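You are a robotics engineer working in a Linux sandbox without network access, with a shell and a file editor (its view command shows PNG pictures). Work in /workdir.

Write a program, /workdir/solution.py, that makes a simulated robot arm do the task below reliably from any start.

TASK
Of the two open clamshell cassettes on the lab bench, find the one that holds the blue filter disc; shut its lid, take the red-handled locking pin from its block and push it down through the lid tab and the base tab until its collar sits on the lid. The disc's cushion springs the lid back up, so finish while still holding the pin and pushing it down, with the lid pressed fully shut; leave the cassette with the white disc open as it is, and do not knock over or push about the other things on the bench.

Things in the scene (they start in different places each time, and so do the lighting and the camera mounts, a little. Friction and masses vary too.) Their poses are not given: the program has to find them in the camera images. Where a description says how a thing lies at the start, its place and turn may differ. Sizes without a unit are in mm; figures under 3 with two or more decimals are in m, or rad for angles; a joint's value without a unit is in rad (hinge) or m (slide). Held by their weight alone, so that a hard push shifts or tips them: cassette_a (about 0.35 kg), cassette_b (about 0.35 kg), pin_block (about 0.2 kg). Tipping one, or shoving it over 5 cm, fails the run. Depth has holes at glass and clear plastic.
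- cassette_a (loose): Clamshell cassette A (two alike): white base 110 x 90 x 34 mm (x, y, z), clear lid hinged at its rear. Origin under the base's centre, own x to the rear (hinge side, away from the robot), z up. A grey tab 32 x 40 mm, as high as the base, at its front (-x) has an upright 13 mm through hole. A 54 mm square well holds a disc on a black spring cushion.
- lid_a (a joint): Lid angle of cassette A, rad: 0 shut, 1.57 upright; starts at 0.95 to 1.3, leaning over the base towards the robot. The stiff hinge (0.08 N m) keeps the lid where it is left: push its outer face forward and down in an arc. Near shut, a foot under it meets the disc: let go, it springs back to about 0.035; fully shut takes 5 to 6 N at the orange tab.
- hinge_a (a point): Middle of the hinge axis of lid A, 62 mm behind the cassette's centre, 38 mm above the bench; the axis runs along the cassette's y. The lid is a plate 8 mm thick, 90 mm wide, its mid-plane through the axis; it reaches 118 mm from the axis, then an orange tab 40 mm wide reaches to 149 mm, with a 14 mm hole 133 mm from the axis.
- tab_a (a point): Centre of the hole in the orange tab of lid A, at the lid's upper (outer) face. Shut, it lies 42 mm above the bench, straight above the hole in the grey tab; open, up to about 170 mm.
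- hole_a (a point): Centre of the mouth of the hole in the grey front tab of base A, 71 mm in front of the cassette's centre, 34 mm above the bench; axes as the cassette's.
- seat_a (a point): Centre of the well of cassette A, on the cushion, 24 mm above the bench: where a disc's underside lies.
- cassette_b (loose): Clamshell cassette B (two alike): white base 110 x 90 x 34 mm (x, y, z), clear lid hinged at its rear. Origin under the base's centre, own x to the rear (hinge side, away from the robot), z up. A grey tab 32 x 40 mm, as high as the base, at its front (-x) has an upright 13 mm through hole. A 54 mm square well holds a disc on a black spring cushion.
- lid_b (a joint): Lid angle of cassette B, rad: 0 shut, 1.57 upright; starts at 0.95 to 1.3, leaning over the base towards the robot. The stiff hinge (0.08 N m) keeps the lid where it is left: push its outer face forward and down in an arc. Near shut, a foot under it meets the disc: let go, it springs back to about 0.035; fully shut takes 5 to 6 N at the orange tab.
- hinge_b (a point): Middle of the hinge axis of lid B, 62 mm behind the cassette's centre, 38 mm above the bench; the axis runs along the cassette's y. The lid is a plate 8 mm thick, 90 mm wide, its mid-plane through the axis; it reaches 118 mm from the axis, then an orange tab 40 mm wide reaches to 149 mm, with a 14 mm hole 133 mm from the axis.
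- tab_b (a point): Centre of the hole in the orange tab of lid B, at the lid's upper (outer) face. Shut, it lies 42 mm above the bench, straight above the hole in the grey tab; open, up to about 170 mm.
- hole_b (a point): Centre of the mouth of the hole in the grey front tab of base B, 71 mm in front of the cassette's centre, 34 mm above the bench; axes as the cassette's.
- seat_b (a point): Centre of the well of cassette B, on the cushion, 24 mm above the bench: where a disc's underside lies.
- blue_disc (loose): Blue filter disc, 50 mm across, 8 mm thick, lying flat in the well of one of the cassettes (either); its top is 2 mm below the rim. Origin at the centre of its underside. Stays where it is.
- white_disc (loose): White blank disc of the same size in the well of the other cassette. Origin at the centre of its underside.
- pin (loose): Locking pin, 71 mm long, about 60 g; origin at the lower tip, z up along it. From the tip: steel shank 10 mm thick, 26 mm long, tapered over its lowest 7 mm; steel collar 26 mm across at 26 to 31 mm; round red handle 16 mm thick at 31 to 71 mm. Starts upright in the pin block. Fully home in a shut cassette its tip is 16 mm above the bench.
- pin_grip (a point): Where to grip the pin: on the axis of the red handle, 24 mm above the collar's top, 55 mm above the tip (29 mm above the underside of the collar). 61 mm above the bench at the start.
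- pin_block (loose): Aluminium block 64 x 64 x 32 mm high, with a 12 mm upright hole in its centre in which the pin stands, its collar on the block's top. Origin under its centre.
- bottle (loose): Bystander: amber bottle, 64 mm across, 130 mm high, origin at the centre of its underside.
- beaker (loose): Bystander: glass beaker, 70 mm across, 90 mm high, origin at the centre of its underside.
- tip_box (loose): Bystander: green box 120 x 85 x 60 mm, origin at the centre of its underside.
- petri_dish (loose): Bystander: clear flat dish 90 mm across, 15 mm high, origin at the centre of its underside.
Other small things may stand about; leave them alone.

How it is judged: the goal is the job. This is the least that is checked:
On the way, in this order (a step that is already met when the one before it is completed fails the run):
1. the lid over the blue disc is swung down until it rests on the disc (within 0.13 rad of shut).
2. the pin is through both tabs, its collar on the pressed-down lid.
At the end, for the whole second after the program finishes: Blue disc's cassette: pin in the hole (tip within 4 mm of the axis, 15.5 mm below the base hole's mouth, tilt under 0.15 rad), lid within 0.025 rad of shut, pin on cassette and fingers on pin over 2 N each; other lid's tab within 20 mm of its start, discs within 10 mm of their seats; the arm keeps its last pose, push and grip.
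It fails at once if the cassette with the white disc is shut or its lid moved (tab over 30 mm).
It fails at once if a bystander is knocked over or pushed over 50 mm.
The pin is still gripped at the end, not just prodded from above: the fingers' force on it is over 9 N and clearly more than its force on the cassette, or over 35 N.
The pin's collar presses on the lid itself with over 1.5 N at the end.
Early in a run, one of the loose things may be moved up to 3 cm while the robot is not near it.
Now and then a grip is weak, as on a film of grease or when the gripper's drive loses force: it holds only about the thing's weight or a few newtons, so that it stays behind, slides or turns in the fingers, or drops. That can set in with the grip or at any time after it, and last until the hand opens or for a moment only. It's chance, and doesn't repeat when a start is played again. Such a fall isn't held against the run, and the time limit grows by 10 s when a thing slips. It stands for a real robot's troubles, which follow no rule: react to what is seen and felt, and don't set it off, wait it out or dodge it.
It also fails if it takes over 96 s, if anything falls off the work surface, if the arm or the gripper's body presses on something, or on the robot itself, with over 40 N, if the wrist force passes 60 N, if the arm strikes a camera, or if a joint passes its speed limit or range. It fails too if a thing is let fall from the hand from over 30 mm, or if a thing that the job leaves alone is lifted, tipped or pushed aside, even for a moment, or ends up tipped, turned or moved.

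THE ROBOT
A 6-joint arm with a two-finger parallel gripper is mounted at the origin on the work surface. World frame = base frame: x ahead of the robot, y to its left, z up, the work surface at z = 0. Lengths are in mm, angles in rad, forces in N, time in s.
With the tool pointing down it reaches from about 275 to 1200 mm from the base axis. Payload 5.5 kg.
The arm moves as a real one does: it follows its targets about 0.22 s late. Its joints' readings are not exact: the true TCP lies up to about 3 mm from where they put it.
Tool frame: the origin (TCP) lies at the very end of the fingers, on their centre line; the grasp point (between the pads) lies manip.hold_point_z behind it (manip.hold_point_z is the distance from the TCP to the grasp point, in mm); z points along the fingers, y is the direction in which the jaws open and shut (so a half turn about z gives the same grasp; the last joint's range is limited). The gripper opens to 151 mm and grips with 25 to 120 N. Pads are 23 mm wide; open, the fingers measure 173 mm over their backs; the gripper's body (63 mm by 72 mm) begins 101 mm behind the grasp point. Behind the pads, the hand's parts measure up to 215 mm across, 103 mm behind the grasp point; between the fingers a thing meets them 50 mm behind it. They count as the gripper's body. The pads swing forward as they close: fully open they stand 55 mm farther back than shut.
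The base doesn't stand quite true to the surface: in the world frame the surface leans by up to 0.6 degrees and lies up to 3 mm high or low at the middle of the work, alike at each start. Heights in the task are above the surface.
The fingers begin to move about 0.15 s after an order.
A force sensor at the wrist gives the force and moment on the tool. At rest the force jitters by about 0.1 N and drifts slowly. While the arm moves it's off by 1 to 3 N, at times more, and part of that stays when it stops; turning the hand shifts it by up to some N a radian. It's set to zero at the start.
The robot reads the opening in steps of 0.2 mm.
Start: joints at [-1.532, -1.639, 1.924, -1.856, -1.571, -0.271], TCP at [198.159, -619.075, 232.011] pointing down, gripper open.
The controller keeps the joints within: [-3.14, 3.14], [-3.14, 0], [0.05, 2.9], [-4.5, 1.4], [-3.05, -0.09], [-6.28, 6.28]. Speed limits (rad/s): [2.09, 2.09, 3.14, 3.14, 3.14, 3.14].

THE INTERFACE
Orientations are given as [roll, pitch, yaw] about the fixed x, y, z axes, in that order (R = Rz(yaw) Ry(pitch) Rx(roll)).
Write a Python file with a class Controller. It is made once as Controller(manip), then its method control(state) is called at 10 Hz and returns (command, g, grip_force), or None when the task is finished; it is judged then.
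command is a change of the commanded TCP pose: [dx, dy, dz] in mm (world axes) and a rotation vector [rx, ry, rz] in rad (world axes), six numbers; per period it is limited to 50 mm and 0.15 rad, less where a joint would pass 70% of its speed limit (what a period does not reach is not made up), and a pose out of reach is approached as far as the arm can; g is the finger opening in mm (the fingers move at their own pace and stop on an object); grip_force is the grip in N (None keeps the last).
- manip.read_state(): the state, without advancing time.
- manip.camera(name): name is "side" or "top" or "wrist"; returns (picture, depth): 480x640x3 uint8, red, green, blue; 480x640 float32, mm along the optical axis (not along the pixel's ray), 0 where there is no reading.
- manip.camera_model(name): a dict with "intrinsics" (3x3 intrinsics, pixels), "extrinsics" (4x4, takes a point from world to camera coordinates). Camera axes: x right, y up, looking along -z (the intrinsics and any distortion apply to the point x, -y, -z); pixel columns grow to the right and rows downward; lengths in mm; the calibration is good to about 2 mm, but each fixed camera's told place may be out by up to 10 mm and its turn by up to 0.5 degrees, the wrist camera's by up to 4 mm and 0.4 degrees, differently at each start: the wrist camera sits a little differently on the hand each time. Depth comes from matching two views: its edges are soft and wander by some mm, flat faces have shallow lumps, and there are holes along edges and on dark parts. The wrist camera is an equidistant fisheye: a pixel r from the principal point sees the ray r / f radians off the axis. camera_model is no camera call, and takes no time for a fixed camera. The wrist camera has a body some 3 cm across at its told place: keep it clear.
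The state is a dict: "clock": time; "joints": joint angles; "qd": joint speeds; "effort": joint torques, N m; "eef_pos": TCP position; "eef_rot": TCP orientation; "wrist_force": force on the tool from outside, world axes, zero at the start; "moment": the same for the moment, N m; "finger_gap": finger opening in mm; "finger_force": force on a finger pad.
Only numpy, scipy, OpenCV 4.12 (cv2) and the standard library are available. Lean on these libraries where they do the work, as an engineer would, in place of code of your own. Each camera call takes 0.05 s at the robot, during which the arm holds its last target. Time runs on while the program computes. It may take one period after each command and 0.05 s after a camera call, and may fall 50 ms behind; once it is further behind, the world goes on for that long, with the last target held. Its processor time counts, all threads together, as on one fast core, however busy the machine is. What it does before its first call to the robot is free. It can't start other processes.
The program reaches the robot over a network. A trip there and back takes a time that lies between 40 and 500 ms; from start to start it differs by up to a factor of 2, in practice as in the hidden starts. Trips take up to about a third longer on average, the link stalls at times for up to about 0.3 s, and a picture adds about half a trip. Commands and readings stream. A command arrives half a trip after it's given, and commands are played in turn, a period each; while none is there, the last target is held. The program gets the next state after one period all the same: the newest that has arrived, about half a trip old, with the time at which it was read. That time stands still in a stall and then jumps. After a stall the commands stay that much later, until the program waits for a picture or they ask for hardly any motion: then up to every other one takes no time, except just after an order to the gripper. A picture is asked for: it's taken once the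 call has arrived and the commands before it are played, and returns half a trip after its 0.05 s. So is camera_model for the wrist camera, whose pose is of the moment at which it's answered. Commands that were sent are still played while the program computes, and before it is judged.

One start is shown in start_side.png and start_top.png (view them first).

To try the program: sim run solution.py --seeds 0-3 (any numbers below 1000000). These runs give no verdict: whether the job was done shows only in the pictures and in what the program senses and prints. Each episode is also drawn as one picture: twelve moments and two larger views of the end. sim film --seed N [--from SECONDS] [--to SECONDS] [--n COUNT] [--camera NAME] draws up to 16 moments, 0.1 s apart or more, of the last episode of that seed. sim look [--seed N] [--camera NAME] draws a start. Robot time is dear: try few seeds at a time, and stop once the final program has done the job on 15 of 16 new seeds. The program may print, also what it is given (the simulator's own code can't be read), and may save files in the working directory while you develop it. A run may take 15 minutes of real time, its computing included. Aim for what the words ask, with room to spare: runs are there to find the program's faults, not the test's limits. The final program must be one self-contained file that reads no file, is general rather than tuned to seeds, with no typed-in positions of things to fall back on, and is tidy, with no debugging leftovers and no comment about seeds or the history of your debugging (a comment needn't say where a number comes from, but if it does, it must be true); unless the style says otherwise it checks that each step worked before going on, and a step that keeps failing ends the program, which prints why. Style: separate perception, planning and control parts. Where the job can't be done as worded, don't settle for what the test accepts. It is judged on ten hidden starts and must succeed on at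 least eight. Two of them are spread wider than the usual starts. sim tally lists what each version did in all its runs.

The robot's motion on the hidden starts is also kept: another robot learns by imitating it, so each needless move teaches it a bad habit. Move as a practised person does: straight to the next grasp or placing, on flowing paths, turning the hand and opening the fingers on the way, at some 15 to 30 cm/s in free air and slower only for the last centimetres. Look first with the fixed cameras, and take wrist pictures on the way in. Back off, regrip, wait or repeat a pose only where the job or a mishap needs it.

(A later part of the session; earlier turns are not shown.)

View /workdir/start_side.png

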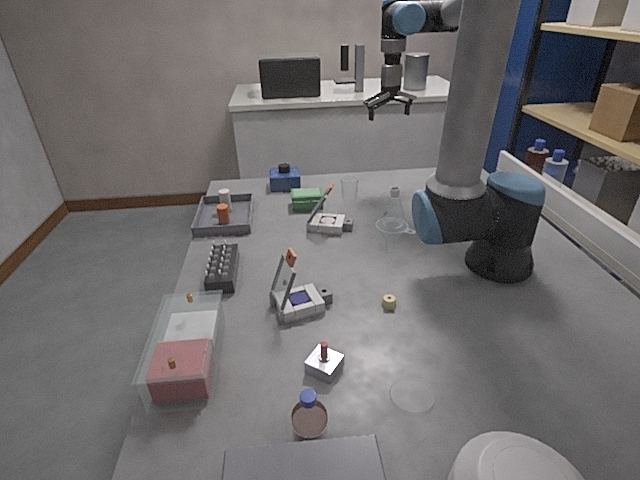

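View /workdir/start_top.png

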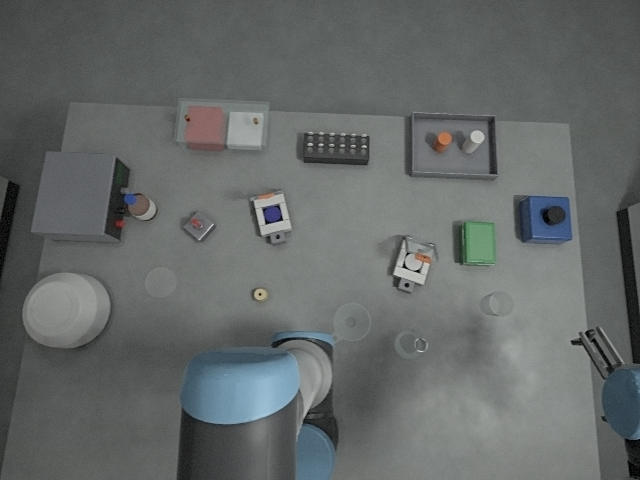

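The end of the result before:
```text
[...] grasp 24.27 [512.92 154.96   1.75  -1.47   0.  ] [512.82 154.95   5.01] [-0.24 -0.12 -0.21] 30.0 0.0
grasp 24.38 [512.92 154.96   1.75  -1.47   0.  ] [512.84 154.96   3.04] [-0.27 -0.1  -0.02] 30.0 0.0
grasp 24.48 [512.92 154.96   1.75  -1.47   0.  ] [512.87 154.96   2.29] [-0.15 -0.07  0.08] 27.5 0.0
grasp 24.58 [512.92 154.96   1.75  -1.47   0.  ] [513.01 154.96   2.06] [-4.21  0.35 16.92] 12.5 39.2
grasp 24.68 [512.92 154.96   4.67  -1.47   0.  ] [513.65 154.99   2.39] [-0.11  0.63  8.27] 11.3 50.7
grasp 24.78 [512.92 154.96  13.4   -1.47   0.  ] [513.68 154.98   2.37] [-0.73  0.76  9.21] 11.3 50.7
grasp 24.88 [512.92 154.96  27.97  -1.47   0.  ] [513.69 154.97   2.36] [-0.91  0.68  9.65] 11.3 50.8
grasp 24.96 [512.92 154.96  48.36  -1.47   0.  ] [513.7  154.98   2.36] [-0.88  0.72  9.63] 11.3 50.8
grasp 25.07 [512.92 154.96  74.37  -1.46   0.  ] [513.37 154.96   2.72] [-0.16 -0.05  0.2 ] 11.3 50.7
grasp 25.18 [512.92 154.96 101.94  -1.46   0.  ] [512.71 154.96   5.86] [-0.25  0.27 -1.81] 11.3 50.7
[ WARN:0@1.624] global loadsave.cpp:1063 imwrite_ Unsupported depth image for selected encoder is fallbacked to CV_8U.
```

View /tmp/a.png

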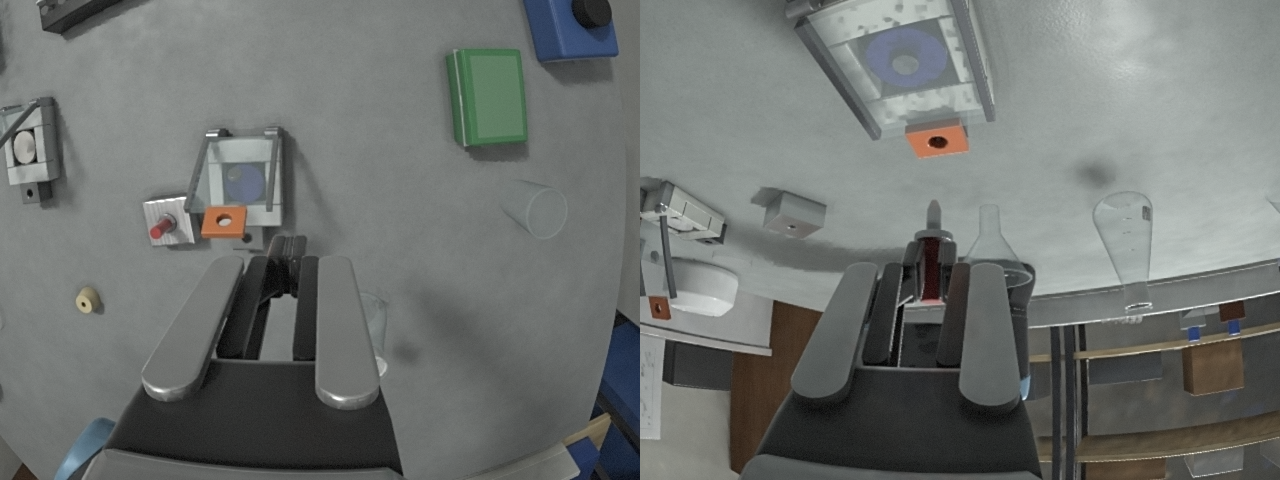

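```bash
cd /workdir; cat > /tmp/a.py <<'E'
import sys;sys.path[:0]=['/tmp','/workdir']
from t import *
o=[]
for nm in ('462_-60','516_-15','484_370'):
  log,vs=load(nm);c=find_blue_cassette(vs[0]);p=find_pin_in_block(vs[0])
  ob=Obstacles(carve_obstacles(vs[:2])).without(c.to_world([20,0,0]),85,c.origin[2]+48).without(p,32,p[2]-25);P=ob.points
  H=np.zeros((64,118));np.maximum.at(H,(63-((P[:,0]-249)/12).astype(int),117-((P[:,1]+701)/12).astype(int)),P[:,2])
  im=cv2.resize(cv2.applyColorMap(H.astype('u1'),cv2.COLORMAP_TURBO),None,fx=8,fy=8,interpolation=0)
  for tag,st,q in log: cv2.circle(im,(int((117.5-(q[1]+700)/12)*8),int((63.5-(q[0]-250)/12)*8)),2,(255,255,255),-1)
  o.append(np.hstack([im,cv2.resize(vs[0].picture[100:356,100:540,::-1].astype('u1'),None,fx=2,fy=2)]))
cv2.imwrite('/tmp/a.png',np.vstack(o))
E
python3 /tmp/a.py
```

View /tmp/a.png

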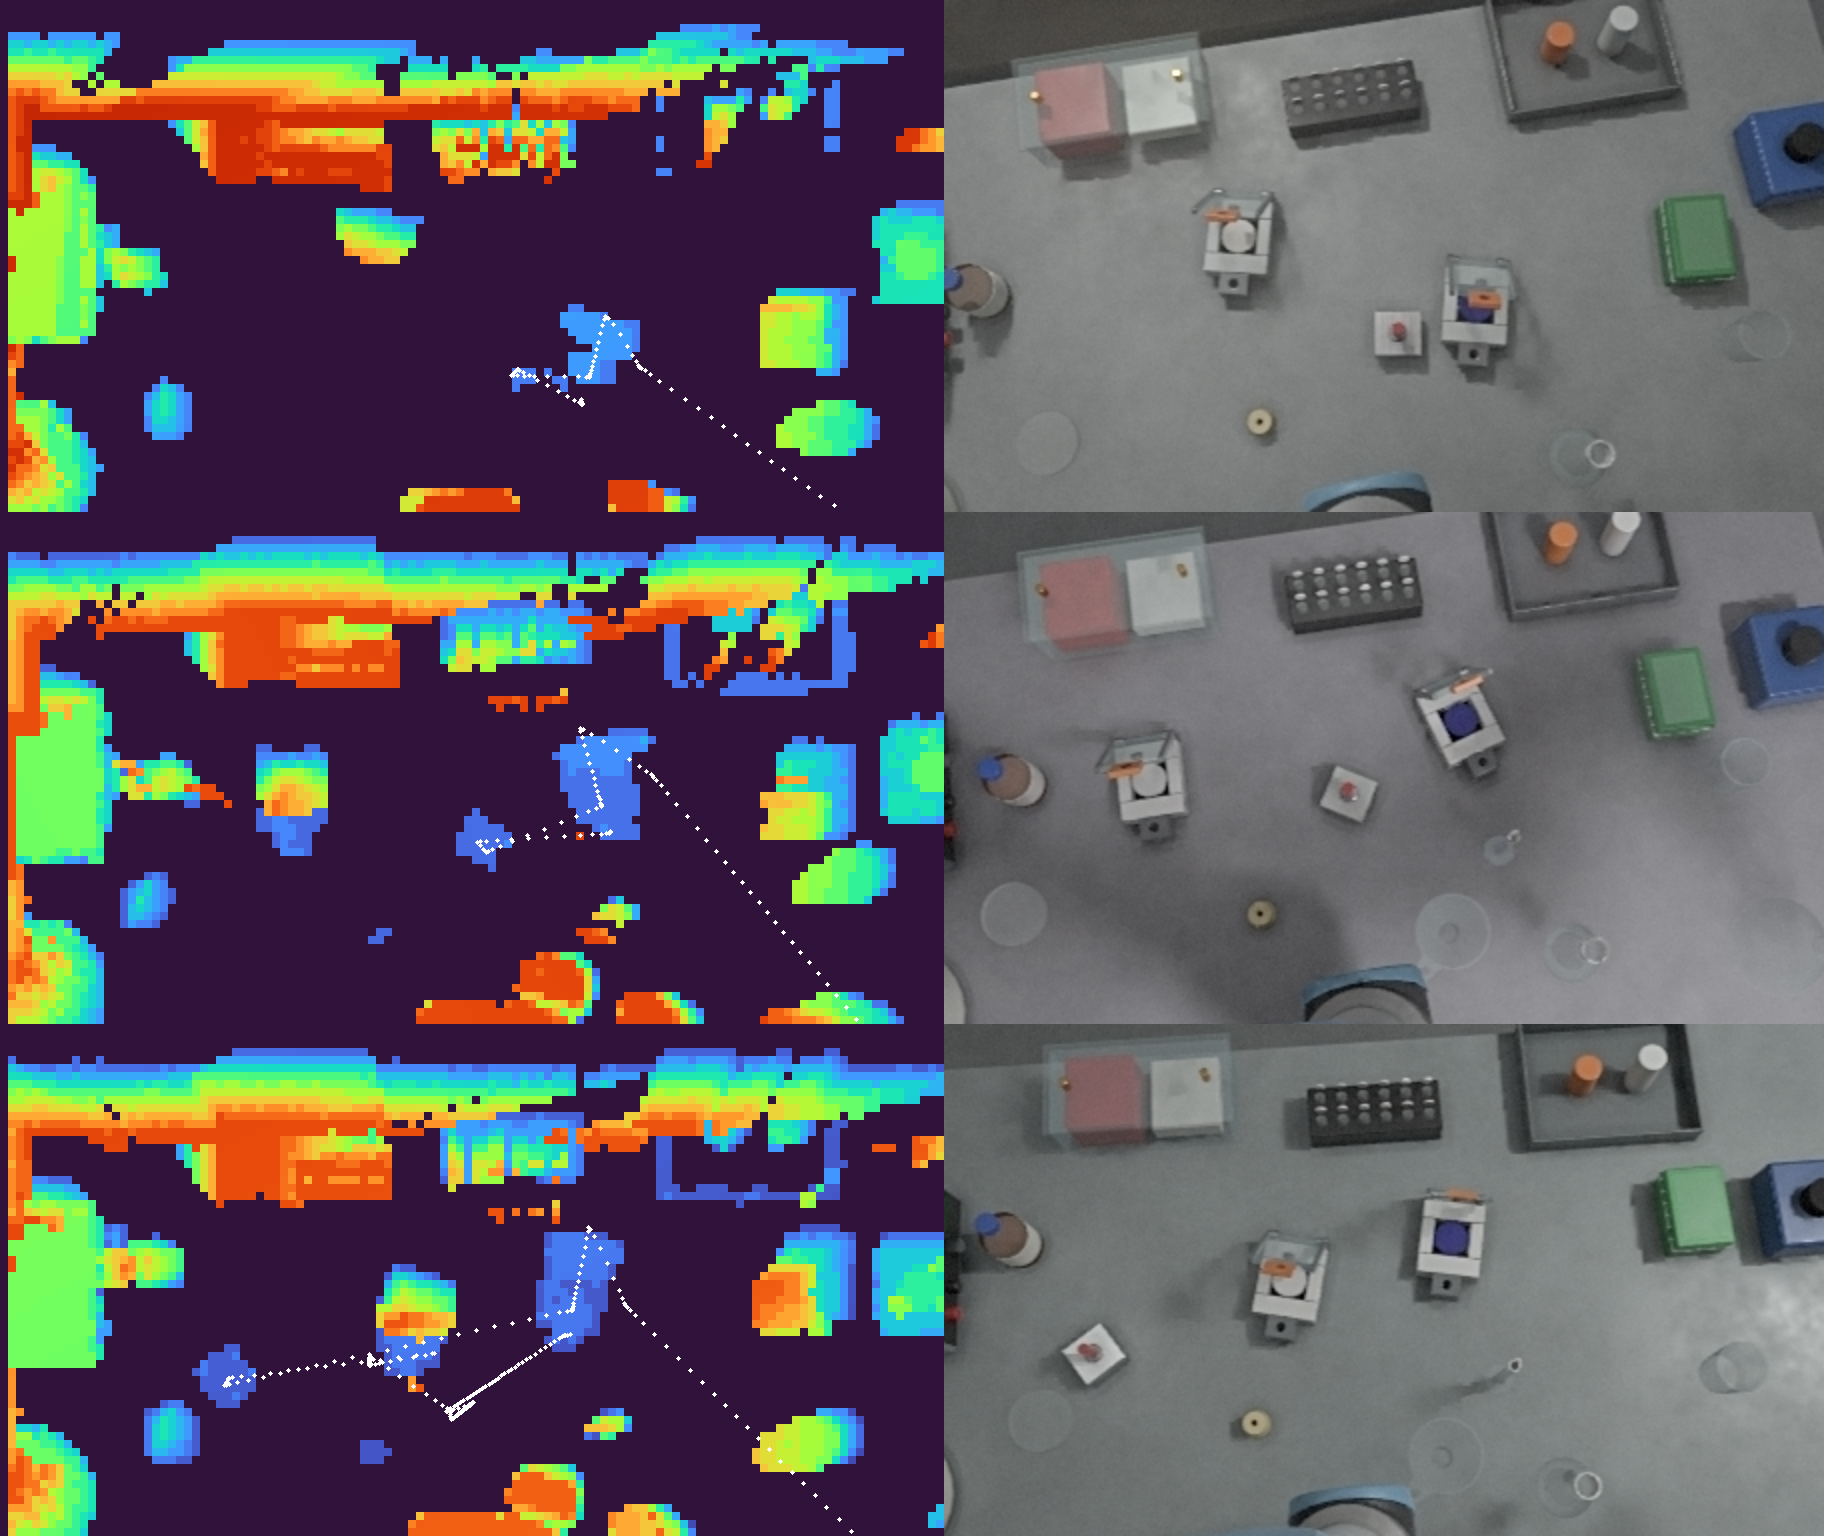

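```bash
cat > /tmp/e.py <<'E'
from ed import *
edit([
(between('def carve_obstacles','def points_beside'),'''def carve_obstacles(views):
    """Points over the bench that no view shows to be empty; this keeps the glassware."""
    cells = grid(np.arange(250.0, 1000, 12), np.arange(-700.0, 700, 12), np.arange(18.0, 220, 12))
    filled = np.ones(cells.shape[:3], bool)
    for view in views:
        nearest = cv2.erode(cv2.medianBlur(view.depth, 3), np.ones((7, 7)))
        points = view.above_bench(cells[filled], cells[filled][:, 2])
        depth = -((points - view.origin) @ view.rot)[:, 2]
        cols, rows = np.round(view.project(points)).astype(int).T
        in_picture = (cols >= 0) & (cols < 640) & (rows >= 0) & (rows < 480)
        filled[filled] = ~(in_picture & (nearest[rows.clip(0, 479), cols.clip(0, 639)] > depth + 2))
    # Where the blind spots of two views cross, they leave small clumps afloat.
    labels, _ = ndimage.label(filled, np.ones((3, 3, 3)))
    real = np.bincount(labels.ravel()) > 60
    real[labels[:, :, :2]] = True
    return cells[filled & real[labels]]


def raised_points(view, pos, rot):
    """Points of a wrist picture that stand clear of the bench, without the hand."""
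    in_tool = (view.points - pos.astype(np.float32)) @ rot.astype(np.float32)
    hand = view.valid & (np.abs(in_tool[..., 0]) < 45) & (np.abs(in_tool[..., 1]) < 110) & (in_tool[..., 2] < 5)
    # Depth smears across edges, so only smooth parts count.
    smooth = cv2.morphologyEx(view.depth, cv2.MORPH_GRADIENT, np.ones((3, 3))) < 15
    keep = view.valid & smooth & (view.height > 12) & (cv2.dilate(hand.astype(np.uint8), np.ones((11, 11))) == 0)
    points = view.points[::2, ::2][keep[::2, ::2]]
    points = points[np.linalg.norm(points[:, :2] - pos[:2], axis=1) < 400]
    return np.unique(np.round(points / 3), axis=0).astype(float) * 3


'''),
(between('def points_beside','# ---------------'),''),
('''    def clearance(self, poses''','''    def adding(self, points):
        return Obstacles(np.vstack([self.points, points]))

    def clearance(self, poses'''),
('''            farther_off = self.obstacles.without(pin.at(PIN_GRIP), 70).points
            obstacles = Obstacles(np.vstack([farther_off, points_beside(view, pin, 90)]))
''','''            obstacles = obstacles_round(pin, self.obstacles, raised_points(view, *self.arm.measured()))
'''),
('''def can_lean_over''','''def obstacles_round(pin, known, seen):
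    """The known obstacles, but near a lying pin the points just seen, without the pin itself."""
    to_pin = cKDTree(pin.at(np.arange(0, PIN_LENGTH + 1, 4))).query(seen)[0]
    return known.without(pin.at(PIN_GRIP), 70).adding(seen[to_pin > COLLAR_RADIUS + 6])


def can_lean_over'''),
(between('        checked = np.vstack([path[::12]','            break\n    return timed(path, GENTLE'),'''        checked = np.vstack([path[::12], goal])
        clearance = obstacles.clearance(checked, spheres)
        # Near its two ends the path may be about as close to things as the ends are.
        from_start, from_goal = (np.linalg.norm(checked[:, :2] - end[:2], axis=1) for end in (start, goal))
        needed = np.minimum(clearance[0] + 0.3 * from_start, clearance[-1] + 0.3 * from_goal) - 6
        if np.all((clearance >= np.minimum(needed, 25)) | (from_start < 5) | (from_goal < 5)):
'''),
('''        self.obstacles = (Obstacles(carve_obstacles(views))
                          .without(self.cassette.to_world([20, 0, 0]), 85, above=self.cassette.origin[2] + 48)
                          .without(self.pin_start, 32, above=self.pin_start[2] - 25))
''','''        self.obstacles = self.without_task_parts(Obstacles(carve_obstacles(views)))

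    def without_task_parts(self, obstacles):
        """Leave out the lid that is to be shut and the pin that is to be taken."""
        return (obstacles.without(self.cassette.to_world([20, 0, 0]), 90, above=LID_TOP_SHUT + 6)
                .without(self.pin_start, 45, above=BLOCK_TOP + 6))
'''),
('''            self.cassette = seen
''','''            self.cassette = seen
            self.obstacles = self.without_task_parts(self.obstacles.adding(raised_points(view, *arm.measured())))
'''),
('[-5, -80, OVER_ALL]','[-20, -90, OVER_ALL]'),
('HANDLE_GAP = (9.0, 20.0)','HANDLE_GAP = (6.0, 20.0)'),
('np.sin(lean) - 7) * UP','np.sin(lean) - 8) * UP'),
('''    return locate_cassette(view, found[0], reach=9.0) if found else None''','''    if not found:
        return None
    return locate_cassette(view, max(found, key=lambda c: blue_share(view, c)), reach=9.0)'''),
('best, best_score = None, 1.0','best, best_score = None, 1.15'),
(between('    def press_home','def first_found'),'''    def press_home(self):
        """Push the pin down until its collar holds the lid fully shut; grip afresh if it slides."""
        arm = self.arm
        for _ in range(4):
            home = arm.pose.copy()
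            tip_now = self.held.to_world(home[:3], hand_matrix(home)).tip
            home[2] += self.bench_z + LID_TOP_SHUT - PIN_COLLAR - tip_now[2]
            tolerance = 3.5 + 1.5 * abs(home[4])
            path = timed(path_through(arm.pose, [], home - [0, 0, 0.8, 0, 0]), ((3, 20), (10, 50)))
            yield from arm.follow(path, unless=lambda: arm.force[2] > 15)
            if arm.grips_firmly:
                yield from arm.creep_down(force=PUSH_FORCE, floor=home[2] - tolerance - 0.5)
            yield from arm.hold(3)
            if arm.height > home[2] + tolerance and arm.force[2] > PUSH_FORCE:
                print("Trying again: the pin stopped short")
                yield from self.insert_pin()
                continue
            yield from arm.ease_off(MOST_PUSH)
            if arm.grips_firmly and arm.force[2] > PUSH_FORCE - 1 and abs(arm.height - home[2]) < tolerance:
                return
            seated = Pin(self.hole - PIN_COLLAR * UP, UP)
            yield from self.release()
            if abs(arm.pose[4]) > 0.2:
                raise Mishap("the grip gave way under the push", seated.at(PIN_GRIP))
            print("Trying again: the grip gave way under the push")
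            yield from self.grasp(seated, pose_for_pin(self.standard_grip, seated.tip, arm.pose[3]), straight=0)
        raise Failure("the pin cannot be pressed home")


'''),
('PUSH_FORCE = 10.0\n','PUSH_FORCE = 10.0\nMOST_PUSH = 28.0\n'),
('''

class Cameras:''','''
    def ease_off(self, force):
        """Come up a little at a time until the push is below a force."""
        for _ in range(4):
            if self.force[2] < force:
                break
            yield from self.lower(-0.8)
            yield from self.hold(6)


class Cameras:'''),
])
E
cd /tmp && python3 e.py; cd /workdir; cat > /tmp/a.py <<'E'
import sys;sys.path[:0]=['/tmp','/workdir']
from t import *
o=[]
for nm in ('462_-60','516_-15','484_370','554_-170'):
  log,vs=load(nm);j=Job.__new__(Job);j.cassette=c=find_blue_cassette(vs[0]);j.pin_start=p=find_pin_in_block(vs[0]);t=time.time()
  ob=j.without_task_parts(Obstacles(carve_obstacles(vs[:2])));t1=time.time();j.cassette=c=locate_cassette(vs[2],c);t2=time.time()
  ob=j.without_task_parts(ob.adding(raised_points(vs[2],vs[2].pos,vs[2].R)));P=ob.points;print(len(P),t1-t,t2-t1,time.time()-t2)
  P=P[(P[:,0]>250)&(P[:,0]<1000)&(abs(P[:,1])<700)]
  H=np.zeros((64,118));np.maximum.at(H,(63-((P[:,0]-249)/12).astype(int),117-((P[:,1]+701)/12).astype(int)),P[:,2])
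  im=cv2.resize(cv2.applyColorMap(H.astype('u1'),cv2.COLORMAP_TURBO),None,fx=8,fy=8,interpolation=0);o.append(im)
  g=Pin(np.array([0,0,37.]),-UP);pin=measure_free_pin(vs[3],p);hole=c.on_lid(133,.035)
  y1=choose_yaw(g,pin.tip,c.yaw,ob,50);y2=choose_yaw(g,hole-26*UP,c.yaw,ob,16)
  a=plan_transfer(np.r_[c.on_lid(100,0),c.yaw,0],np.r_[p[:2],128,y1,0],ob,hand_spheres(50),25)
  b=plan_transfer(pose_for_pin(g,pin.tip,y1),pose_for_pin(g,hole+42*UP,y2),ob,np.vstack([hand_spheres(16),np.c_[g.at([5,26]),[5,13]]]),34);print(nm,c.yaw,y1,y2,a[:,2].max(),b[:,2].max())
cv2.imwrite('/tmp/a.png',np.vstack([np.hstack(o[:2]),np.hstack(o[2:])]))
E
python3 /tmp/a.py
```

View /tmp/a.png

```text
20135 0.03167247772216797 0.027414798736572266 0.018065690994262695
462_-60 -0.255 -0.255 -0.255 128.0 122.64417853832276
24281 0.03247833251953125 0.026042699813842773 0.022431135177612305
516_-15 0.275 0.275 0.275 128.0 123.74829784029464
24143 0.030857563018798828 0.027716875076293945 0.024100065231323242
484_370 -0.19999999999999996 -0.19999999999999996 -0.19999999999999996 248.0 226.36059042982748
22507 0.031081676483154297 0.02848196029663086 0.02153801918029785
554_-170 -0.19999999999999998 -0.19999999999999998 -0.19999999999999998 128.0 124.73182903508348
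```

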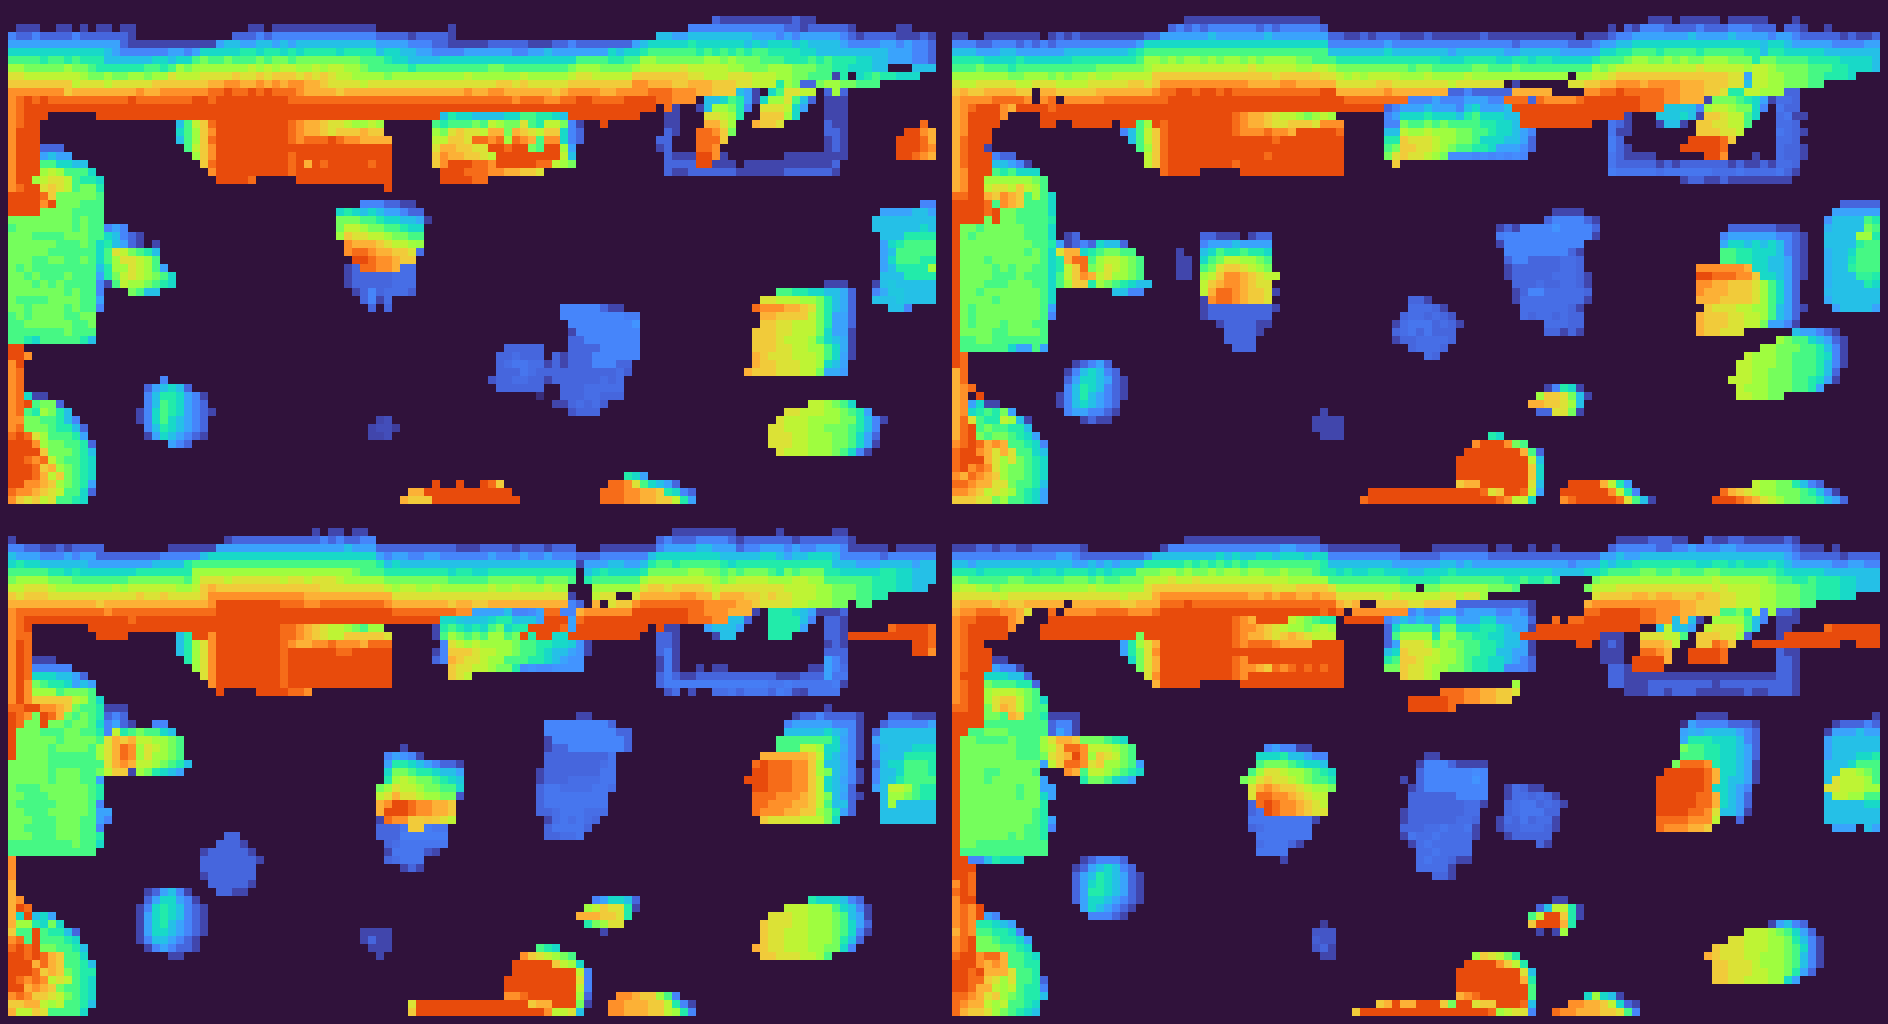

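```bash
cd /workdir; cat > drop_tail.py <<'E'

def inject(s,st,c):
    j=s.job
    if c is None: return c
    mode=MODES.get(min(MODES,key=lambda k:abs(k[0]-j.pin_start[0])+abs(k[1]-j.pin_start[1])))
    if j.held is not None and not G.get('dropped'):
        G.setdefault('p0',s.arm.pose.copy())
        d=np.linalg.norm(s.arm.pose[:2]-G['p0'][:2]);e=np.linalg.norm(s.arm.pose[:2]-j.cassette.on_lid(133,0)[:2])
        if mode=='press' and G['tag']=='press_home': G['dropped']=1;G['n']=99;G['g']=16.0
        if mode=='stay': G['dropped']=1;G['n']=5;G['g']=19.
        if mode=='near' and e<30: G['dropped']=1;G['n']=3;G['g']=19.
        if mode=='slide' and d>60: G['dropped']=1;G['n']=1;G['g']=16.3
        if G.get('dropped'): print('INJECTED',mode,st['clock'])
    if G.get('n',0)>0:
        G['n']-=1
        if c[1]>1: G['n']=0
        else: return c[0],G['g'],c[2]
    return c
MODES={(467,-313):'slide',(627,113):'press',(554,-170):'near',(516,-15):'stay'}
E
cat solution.py dbg_tail.py drop_tail.py > drop.py; (sim run drop.py --seeds 2-4; sim run drop.py --seeds 20) | grep -v "^    0.0 "
```

```text
seed 2: ran (28.05 s, 0.21 s of it while the program computed)
  peaks (forces smoothed over 0.04 s; joint_speed as a share of its limit): {'wrist_N': 16.94, 'joint_speed': 0.28}
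  printed:
    name 467_-313 [  88.39   13.85 -221.89]
    6.2 locate_cassette -> Cassette(origin=array([597.  , 181.5 ,  -2.52]), yaw=np.float64(-0.265), score=0.631534218788147, lid_angle=1.20872167422896) 
    8.8-9.3 creep_down True pose [559.91 191.56  41.16  -0.27   0.  ] z 43.8 F [ 0.8  -0.71  2.3 ] gap 0.0 ff 1
    0.0-9.3 shut_lid  pose [559.91 191.56  41.16  -0.27   0.  ] z 43.8 F [ 0.8  -0.71  2.3 ] gap 0.0 ff 1
    13.1 measure_free_pin -> (array([ 458.52, -317.38,    2.23]), array([0., 0., 1.])) 
    13.1-14.8 grasp  pose [ 458.52 -317.38   39.23   -0.27    0.  ] z 39.7 F [-0.    0.51 10.41] gap 13.4 ff 49
    INJECTED slide 15.55
    Trying again: the pin slipped out of the fingers
    17.6 measure_free_pin -> (array([ 459.48, -318.46,    2.11]), array([0., 0., 1.])) 
    17.6-19.3 grasp  pose [ 459.48 -318.46   39.11   -0.27    0.  ] z 39.4 F [-5.03  5.9  24.22] gap 13.8 ff 44
    23.2 measure_held_pin -> (array([-1.38,  0.  , 37.37]), array([ 0.02,  0.  , -1.  ])) ('exp', array([-0., -0., 37.]))
    23.2 locate_lid_hole -> [525.93 199.02  43.64] 
    19.3-24.7 insert_pin  pose [526.37 198.9   75.54  -0.27  -0.02] z 77.1 F [-0.06 -0.37 -0.58] gap 13.4 ff 50
    25.5-26.1 creep_down True pose [526.37 198.9   49.6   -0.27  -0.02] z 50.6 F [-3.95 -0.35 13.01] gap 13.4 ff 51
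    24.7-26.4 press_home  pose [526.37 198.9   49.6   -0.27  -0.02] z 50.5 F [-4.82 -0.21 16.31] gap 13.4 ff 52
    Done: the pin is home and pressed down with 16 N.
    tip height 16.1
seed 3: ran (21.51 s, 0.22 s of it while the program computed)
  peaks (forces smoothed over 0.04 s; joint_speed as a share of its limit): {'wrist_N': 28.18, 'joint_speed': 0.23}
  printed:
    name 627_113 [  85.39   14.64 -219.87]
    5.2 locate_cassette -> Cassette(origin=array([617.5 , -18.  ,  -0.24]), yaw=np.float64(0.03), score=0.5599928498268127, lid_angle=1.0436662788117124) 
    7.8-8.4 creep_down True pose [579.09 -19.15  43.36   0.03   0.  ] z 44.1 F [-0.18  0.28  2.26] gap 0.0 ff 1
    0.0-8.4 shut_lid  pose [579.09 -19.15  43.36   0.03   0.  ] z 44.1 F [-0.18  0.28  2.26] gap 0.0 ff 1
    10.6 measure_free_pin -> (array([626.33, 120.48,   4.34]), array([0., 0., 1.])) 
    10.6-12.4 grasp  pose [626.33 120.48  41.34   0.03   0.  ] z 41.9 F [-0.88  0.06  6.95] gap 13.4 ff 50
    14.8 measure_held_pin -> (array([ 0.31,  0.  , 37.46]), array([-0.01,  0.  , -1.  ])) ('exp', array([ 0., -0., 37.]))
    14.8 locate_lid_hole -> [543.3  -22.88  44.56] 
    12.4-16.2 insert_pin  pose [543.17 -22.89  76.52   0.03   0.01] z 77.4 F [0.29 0.02 0.5 ] gap 13.4 ff 50
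    INJECTED press 16.25
    17.3-17.9 release  pose [543.17 -22.89  50.84   0.03   0.01] z 50.9 F [0.32 0.23 1.13] gap 28.6 ff 0
    Trying again: the grip gave way under the push
    17.9-18.9 grasp  pose [543.3  -22.88  55.56   0.03   0.  ] z 55.5 F [0.21 0.08 1.08] gap 13.2 ff 51
    19.2-19.6 creep_down True pose [543.3  -22.88  50.37   0.03   0.  ] z 52.3 F [-4.2   0.55 18.24] gap 13.2 ff 53
    16.2-19.9 press_home  pose [543.3  -22.88  50.37   0.03   0.  ] z 52.0 F [-6.38  1.3  27.74] gap 13.2 ff 55
    Done: the pin is home and pressed down with 28 N.
    tip height 16.8
seed 4: ran (45.27 s, 0.42 s of it while the program computed)
  peaks (forces smoothed over 0.04 s; joint_speed as a share of its limit): {'wrist_N': 24.03, 'joint_speed': 0.48}
  printed:
    name 554_-170 [  84.99   14.84 -224.68]
    5.4 locate_cassette -> Cassette(origin=array([567.  , -35.5 ,  -0.83]), yaw=np.float64(-0.195), score=0.5990073680877686, lid_angle=1.112744678739138) 
    8.1-8.7 creep_down True pose [529.3  -28.05  42.85  -0.2    0.  ] z 43.9 F [ 0.28 -0.09  2.37] gap 0.0 ff 1
    0.0-8.7 shut_lid  pose [529.3  -28.05  42.85  -0.2    0.  ] z 43.9 F [ 0.28 -0.09  2.37] gap 0.0 ff 1
    11.0 measure_free_pin -> (array([ 559.74, -169.2 ,    3.71]), array([0., 0., 1.])) 
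    11.0-12.8 grasp  pose [ 559.74 -169.2    40.71   -0.2     0.  ] z 41.0 F [-5.31  2.3  21.3 ] gap 13.8 ff 43
    INJECTED near 13.8583
    Trying again: the pin slipped out of the fingers
    16.3 find_stray_pin -> [500.69  50.32  14.5 ] 
    18.6 measure_free_pin -> (array([514.34, 100.11,  12.76]), array([-0.32, -0.94, -0.09])) 
    18.6 can_lean_over -> False 
    20.6-22.2 grasp  pose [498.46  52.91   0.33  -1.9    0.  ] z 0.8 F [-3.49  1.28 18.83] gap 11.7 ff 51
    25.0-25.6 release  pose [455.1   92.87   2.52  -1.21   0.  ] z 2.6 F [-0.07  0.23  0.22] gap 29.6 ff 0
    28.3 measure_free_pin -> (array([439.63, 140.18,  12.39]), array([ 0.29, -0.95, -0.09])) 
    28.3 can_lean_over -> True 
    32.7 measure_free_pin -> (array([438.72, 139.74,  14.48]), array([ 0.32, -0.94, -0.12])) 
    32.7-34.3 grasp  pose [452.92  98.17   9.32   1.9   -0.8 ] z 9.6 F [-0.1   0.03  9.61] gap 10.9 ff 52
    39.7 measure_held_pin -> (array([33.25,  0.  , 27.7 ]), array([-0.78,  0.  , -0.63])) ('exp', array([34.31, -0.  , 27.91]))
    39.7 locate_lid_hole -> [493.76 -26.29  45.46] 
    34.3-41.3 insert_pin  pose [494.26 -26.7   83.23  -0.7    0.89] z 84.2 F [-0.03 -0.01 -0.05] gap 10.9 ff 51
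    42.1-43.3 creep_down True pose [494.26 -26.7   56.15  -0.7    0.89] z 57.6 F [-1.08 -1.21 12.61] gap 10.9 ff 52
    41.3-43.6 press_home  pose [494.26 -26.7   56.15  -0.7    0.89] z 57.3 F [-1.24 -1.64 22.21] gap 10.9 ff 52
    Done: the pin is home and pressed down with 22 N.
    tip height 15.0
seed 2 drawn, picture: /workdir/pics/film_20_2.png
seed 3 drawn, picture: /workdir/pics/film_20_3.png
seed 4 drawn, picture: /workdir/pics/film_20_4.png
3 run
seed 20: ran (24.14 s, 0.14 s of it while the program computed)
  peaks (forces smoothed over 0.04 s; joint_speed as a share of its limit): {'wrist_N': 18.67, 'joint_speed': 0.21}
  printed:
    name 516_-15 [  85.39   14.83 -219.67]
    5.0 locate_cassette -> Cassette(origin=array([ 606.  , -184.  ,   -1.91]), yaw=np.float64(0.27999999999999997), score=0.6391617059707642, lid_angle=1.1742426386311626) 
    7.7-8.2 creep_down True pose [ 569.07 -194.62   41.77    0.28    0.  ] z 43.1 F [0.9  1.37 2.69] gap 0.0 ff 1
    0.0-8.2 shut_lid  pose [ 569.07 -194.62   41.77    0.28    0.  ] z 43.1 F [0.9  1.37 2.69] gap 0.0 ff 1
    10.6 measure_free_pin -> (array([516.59,  -6.99,   3.43]), array([0., 0., 1.])) 
    10.6-12.4 grasp  pose [516.59  -6.99  40.43   0.28   0.  ] z 41.0 F [-1.59  0.59  8.37] gap 13.4 ff 50
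    INJECTED stay 12.375
    Trying again: the pin slipped out of the fingers
    15.1 measure_free_pin -> (array([517.22,  -6.38,   2.84]), array([0., 0., 1.])) 
    15.1-16.7 grasp  pose [517.22  -6.38  39.84   0.28   0.  ] z 40.2 F [-6.67  3.18 23.53] gap 13.8 ff 44
    19.2 measure_held_pin -> (array([ 0.23,  0.  , 37.39]), array([-0.01,  0.  , -1.  ])) ('exp', array([-0., -0., 37.]))
    19.2 locate_lid_hole -> [ 533.79 -206.44   43.34] 
    16.7-20.6 insert_pin  pose [ 533.8  -206.44   75.23    0.28    0.01] z 76.0 F [-0.3  -0.15  0.03] gap 13.4 ff 50
    21.4-22.3 creep_down True pose [ 533.8  -206.44   48.59    0.28    0.01] z 50.0 F [-1.91  0.55 10.94] gap 13.4 ff 51
    20.6-22.6 press_home  pose [ 533.8  -206.44   48.59    0.28    0.01] z 49.8 F [-2.92  1.25 17.82] gap 13.4 ff 52
    Done: the pin is home and pressed down with 18 N.
    tip height 15.5
seed 20 drawn, picture: /workdir/pics/film_21_20.png
1 run
```

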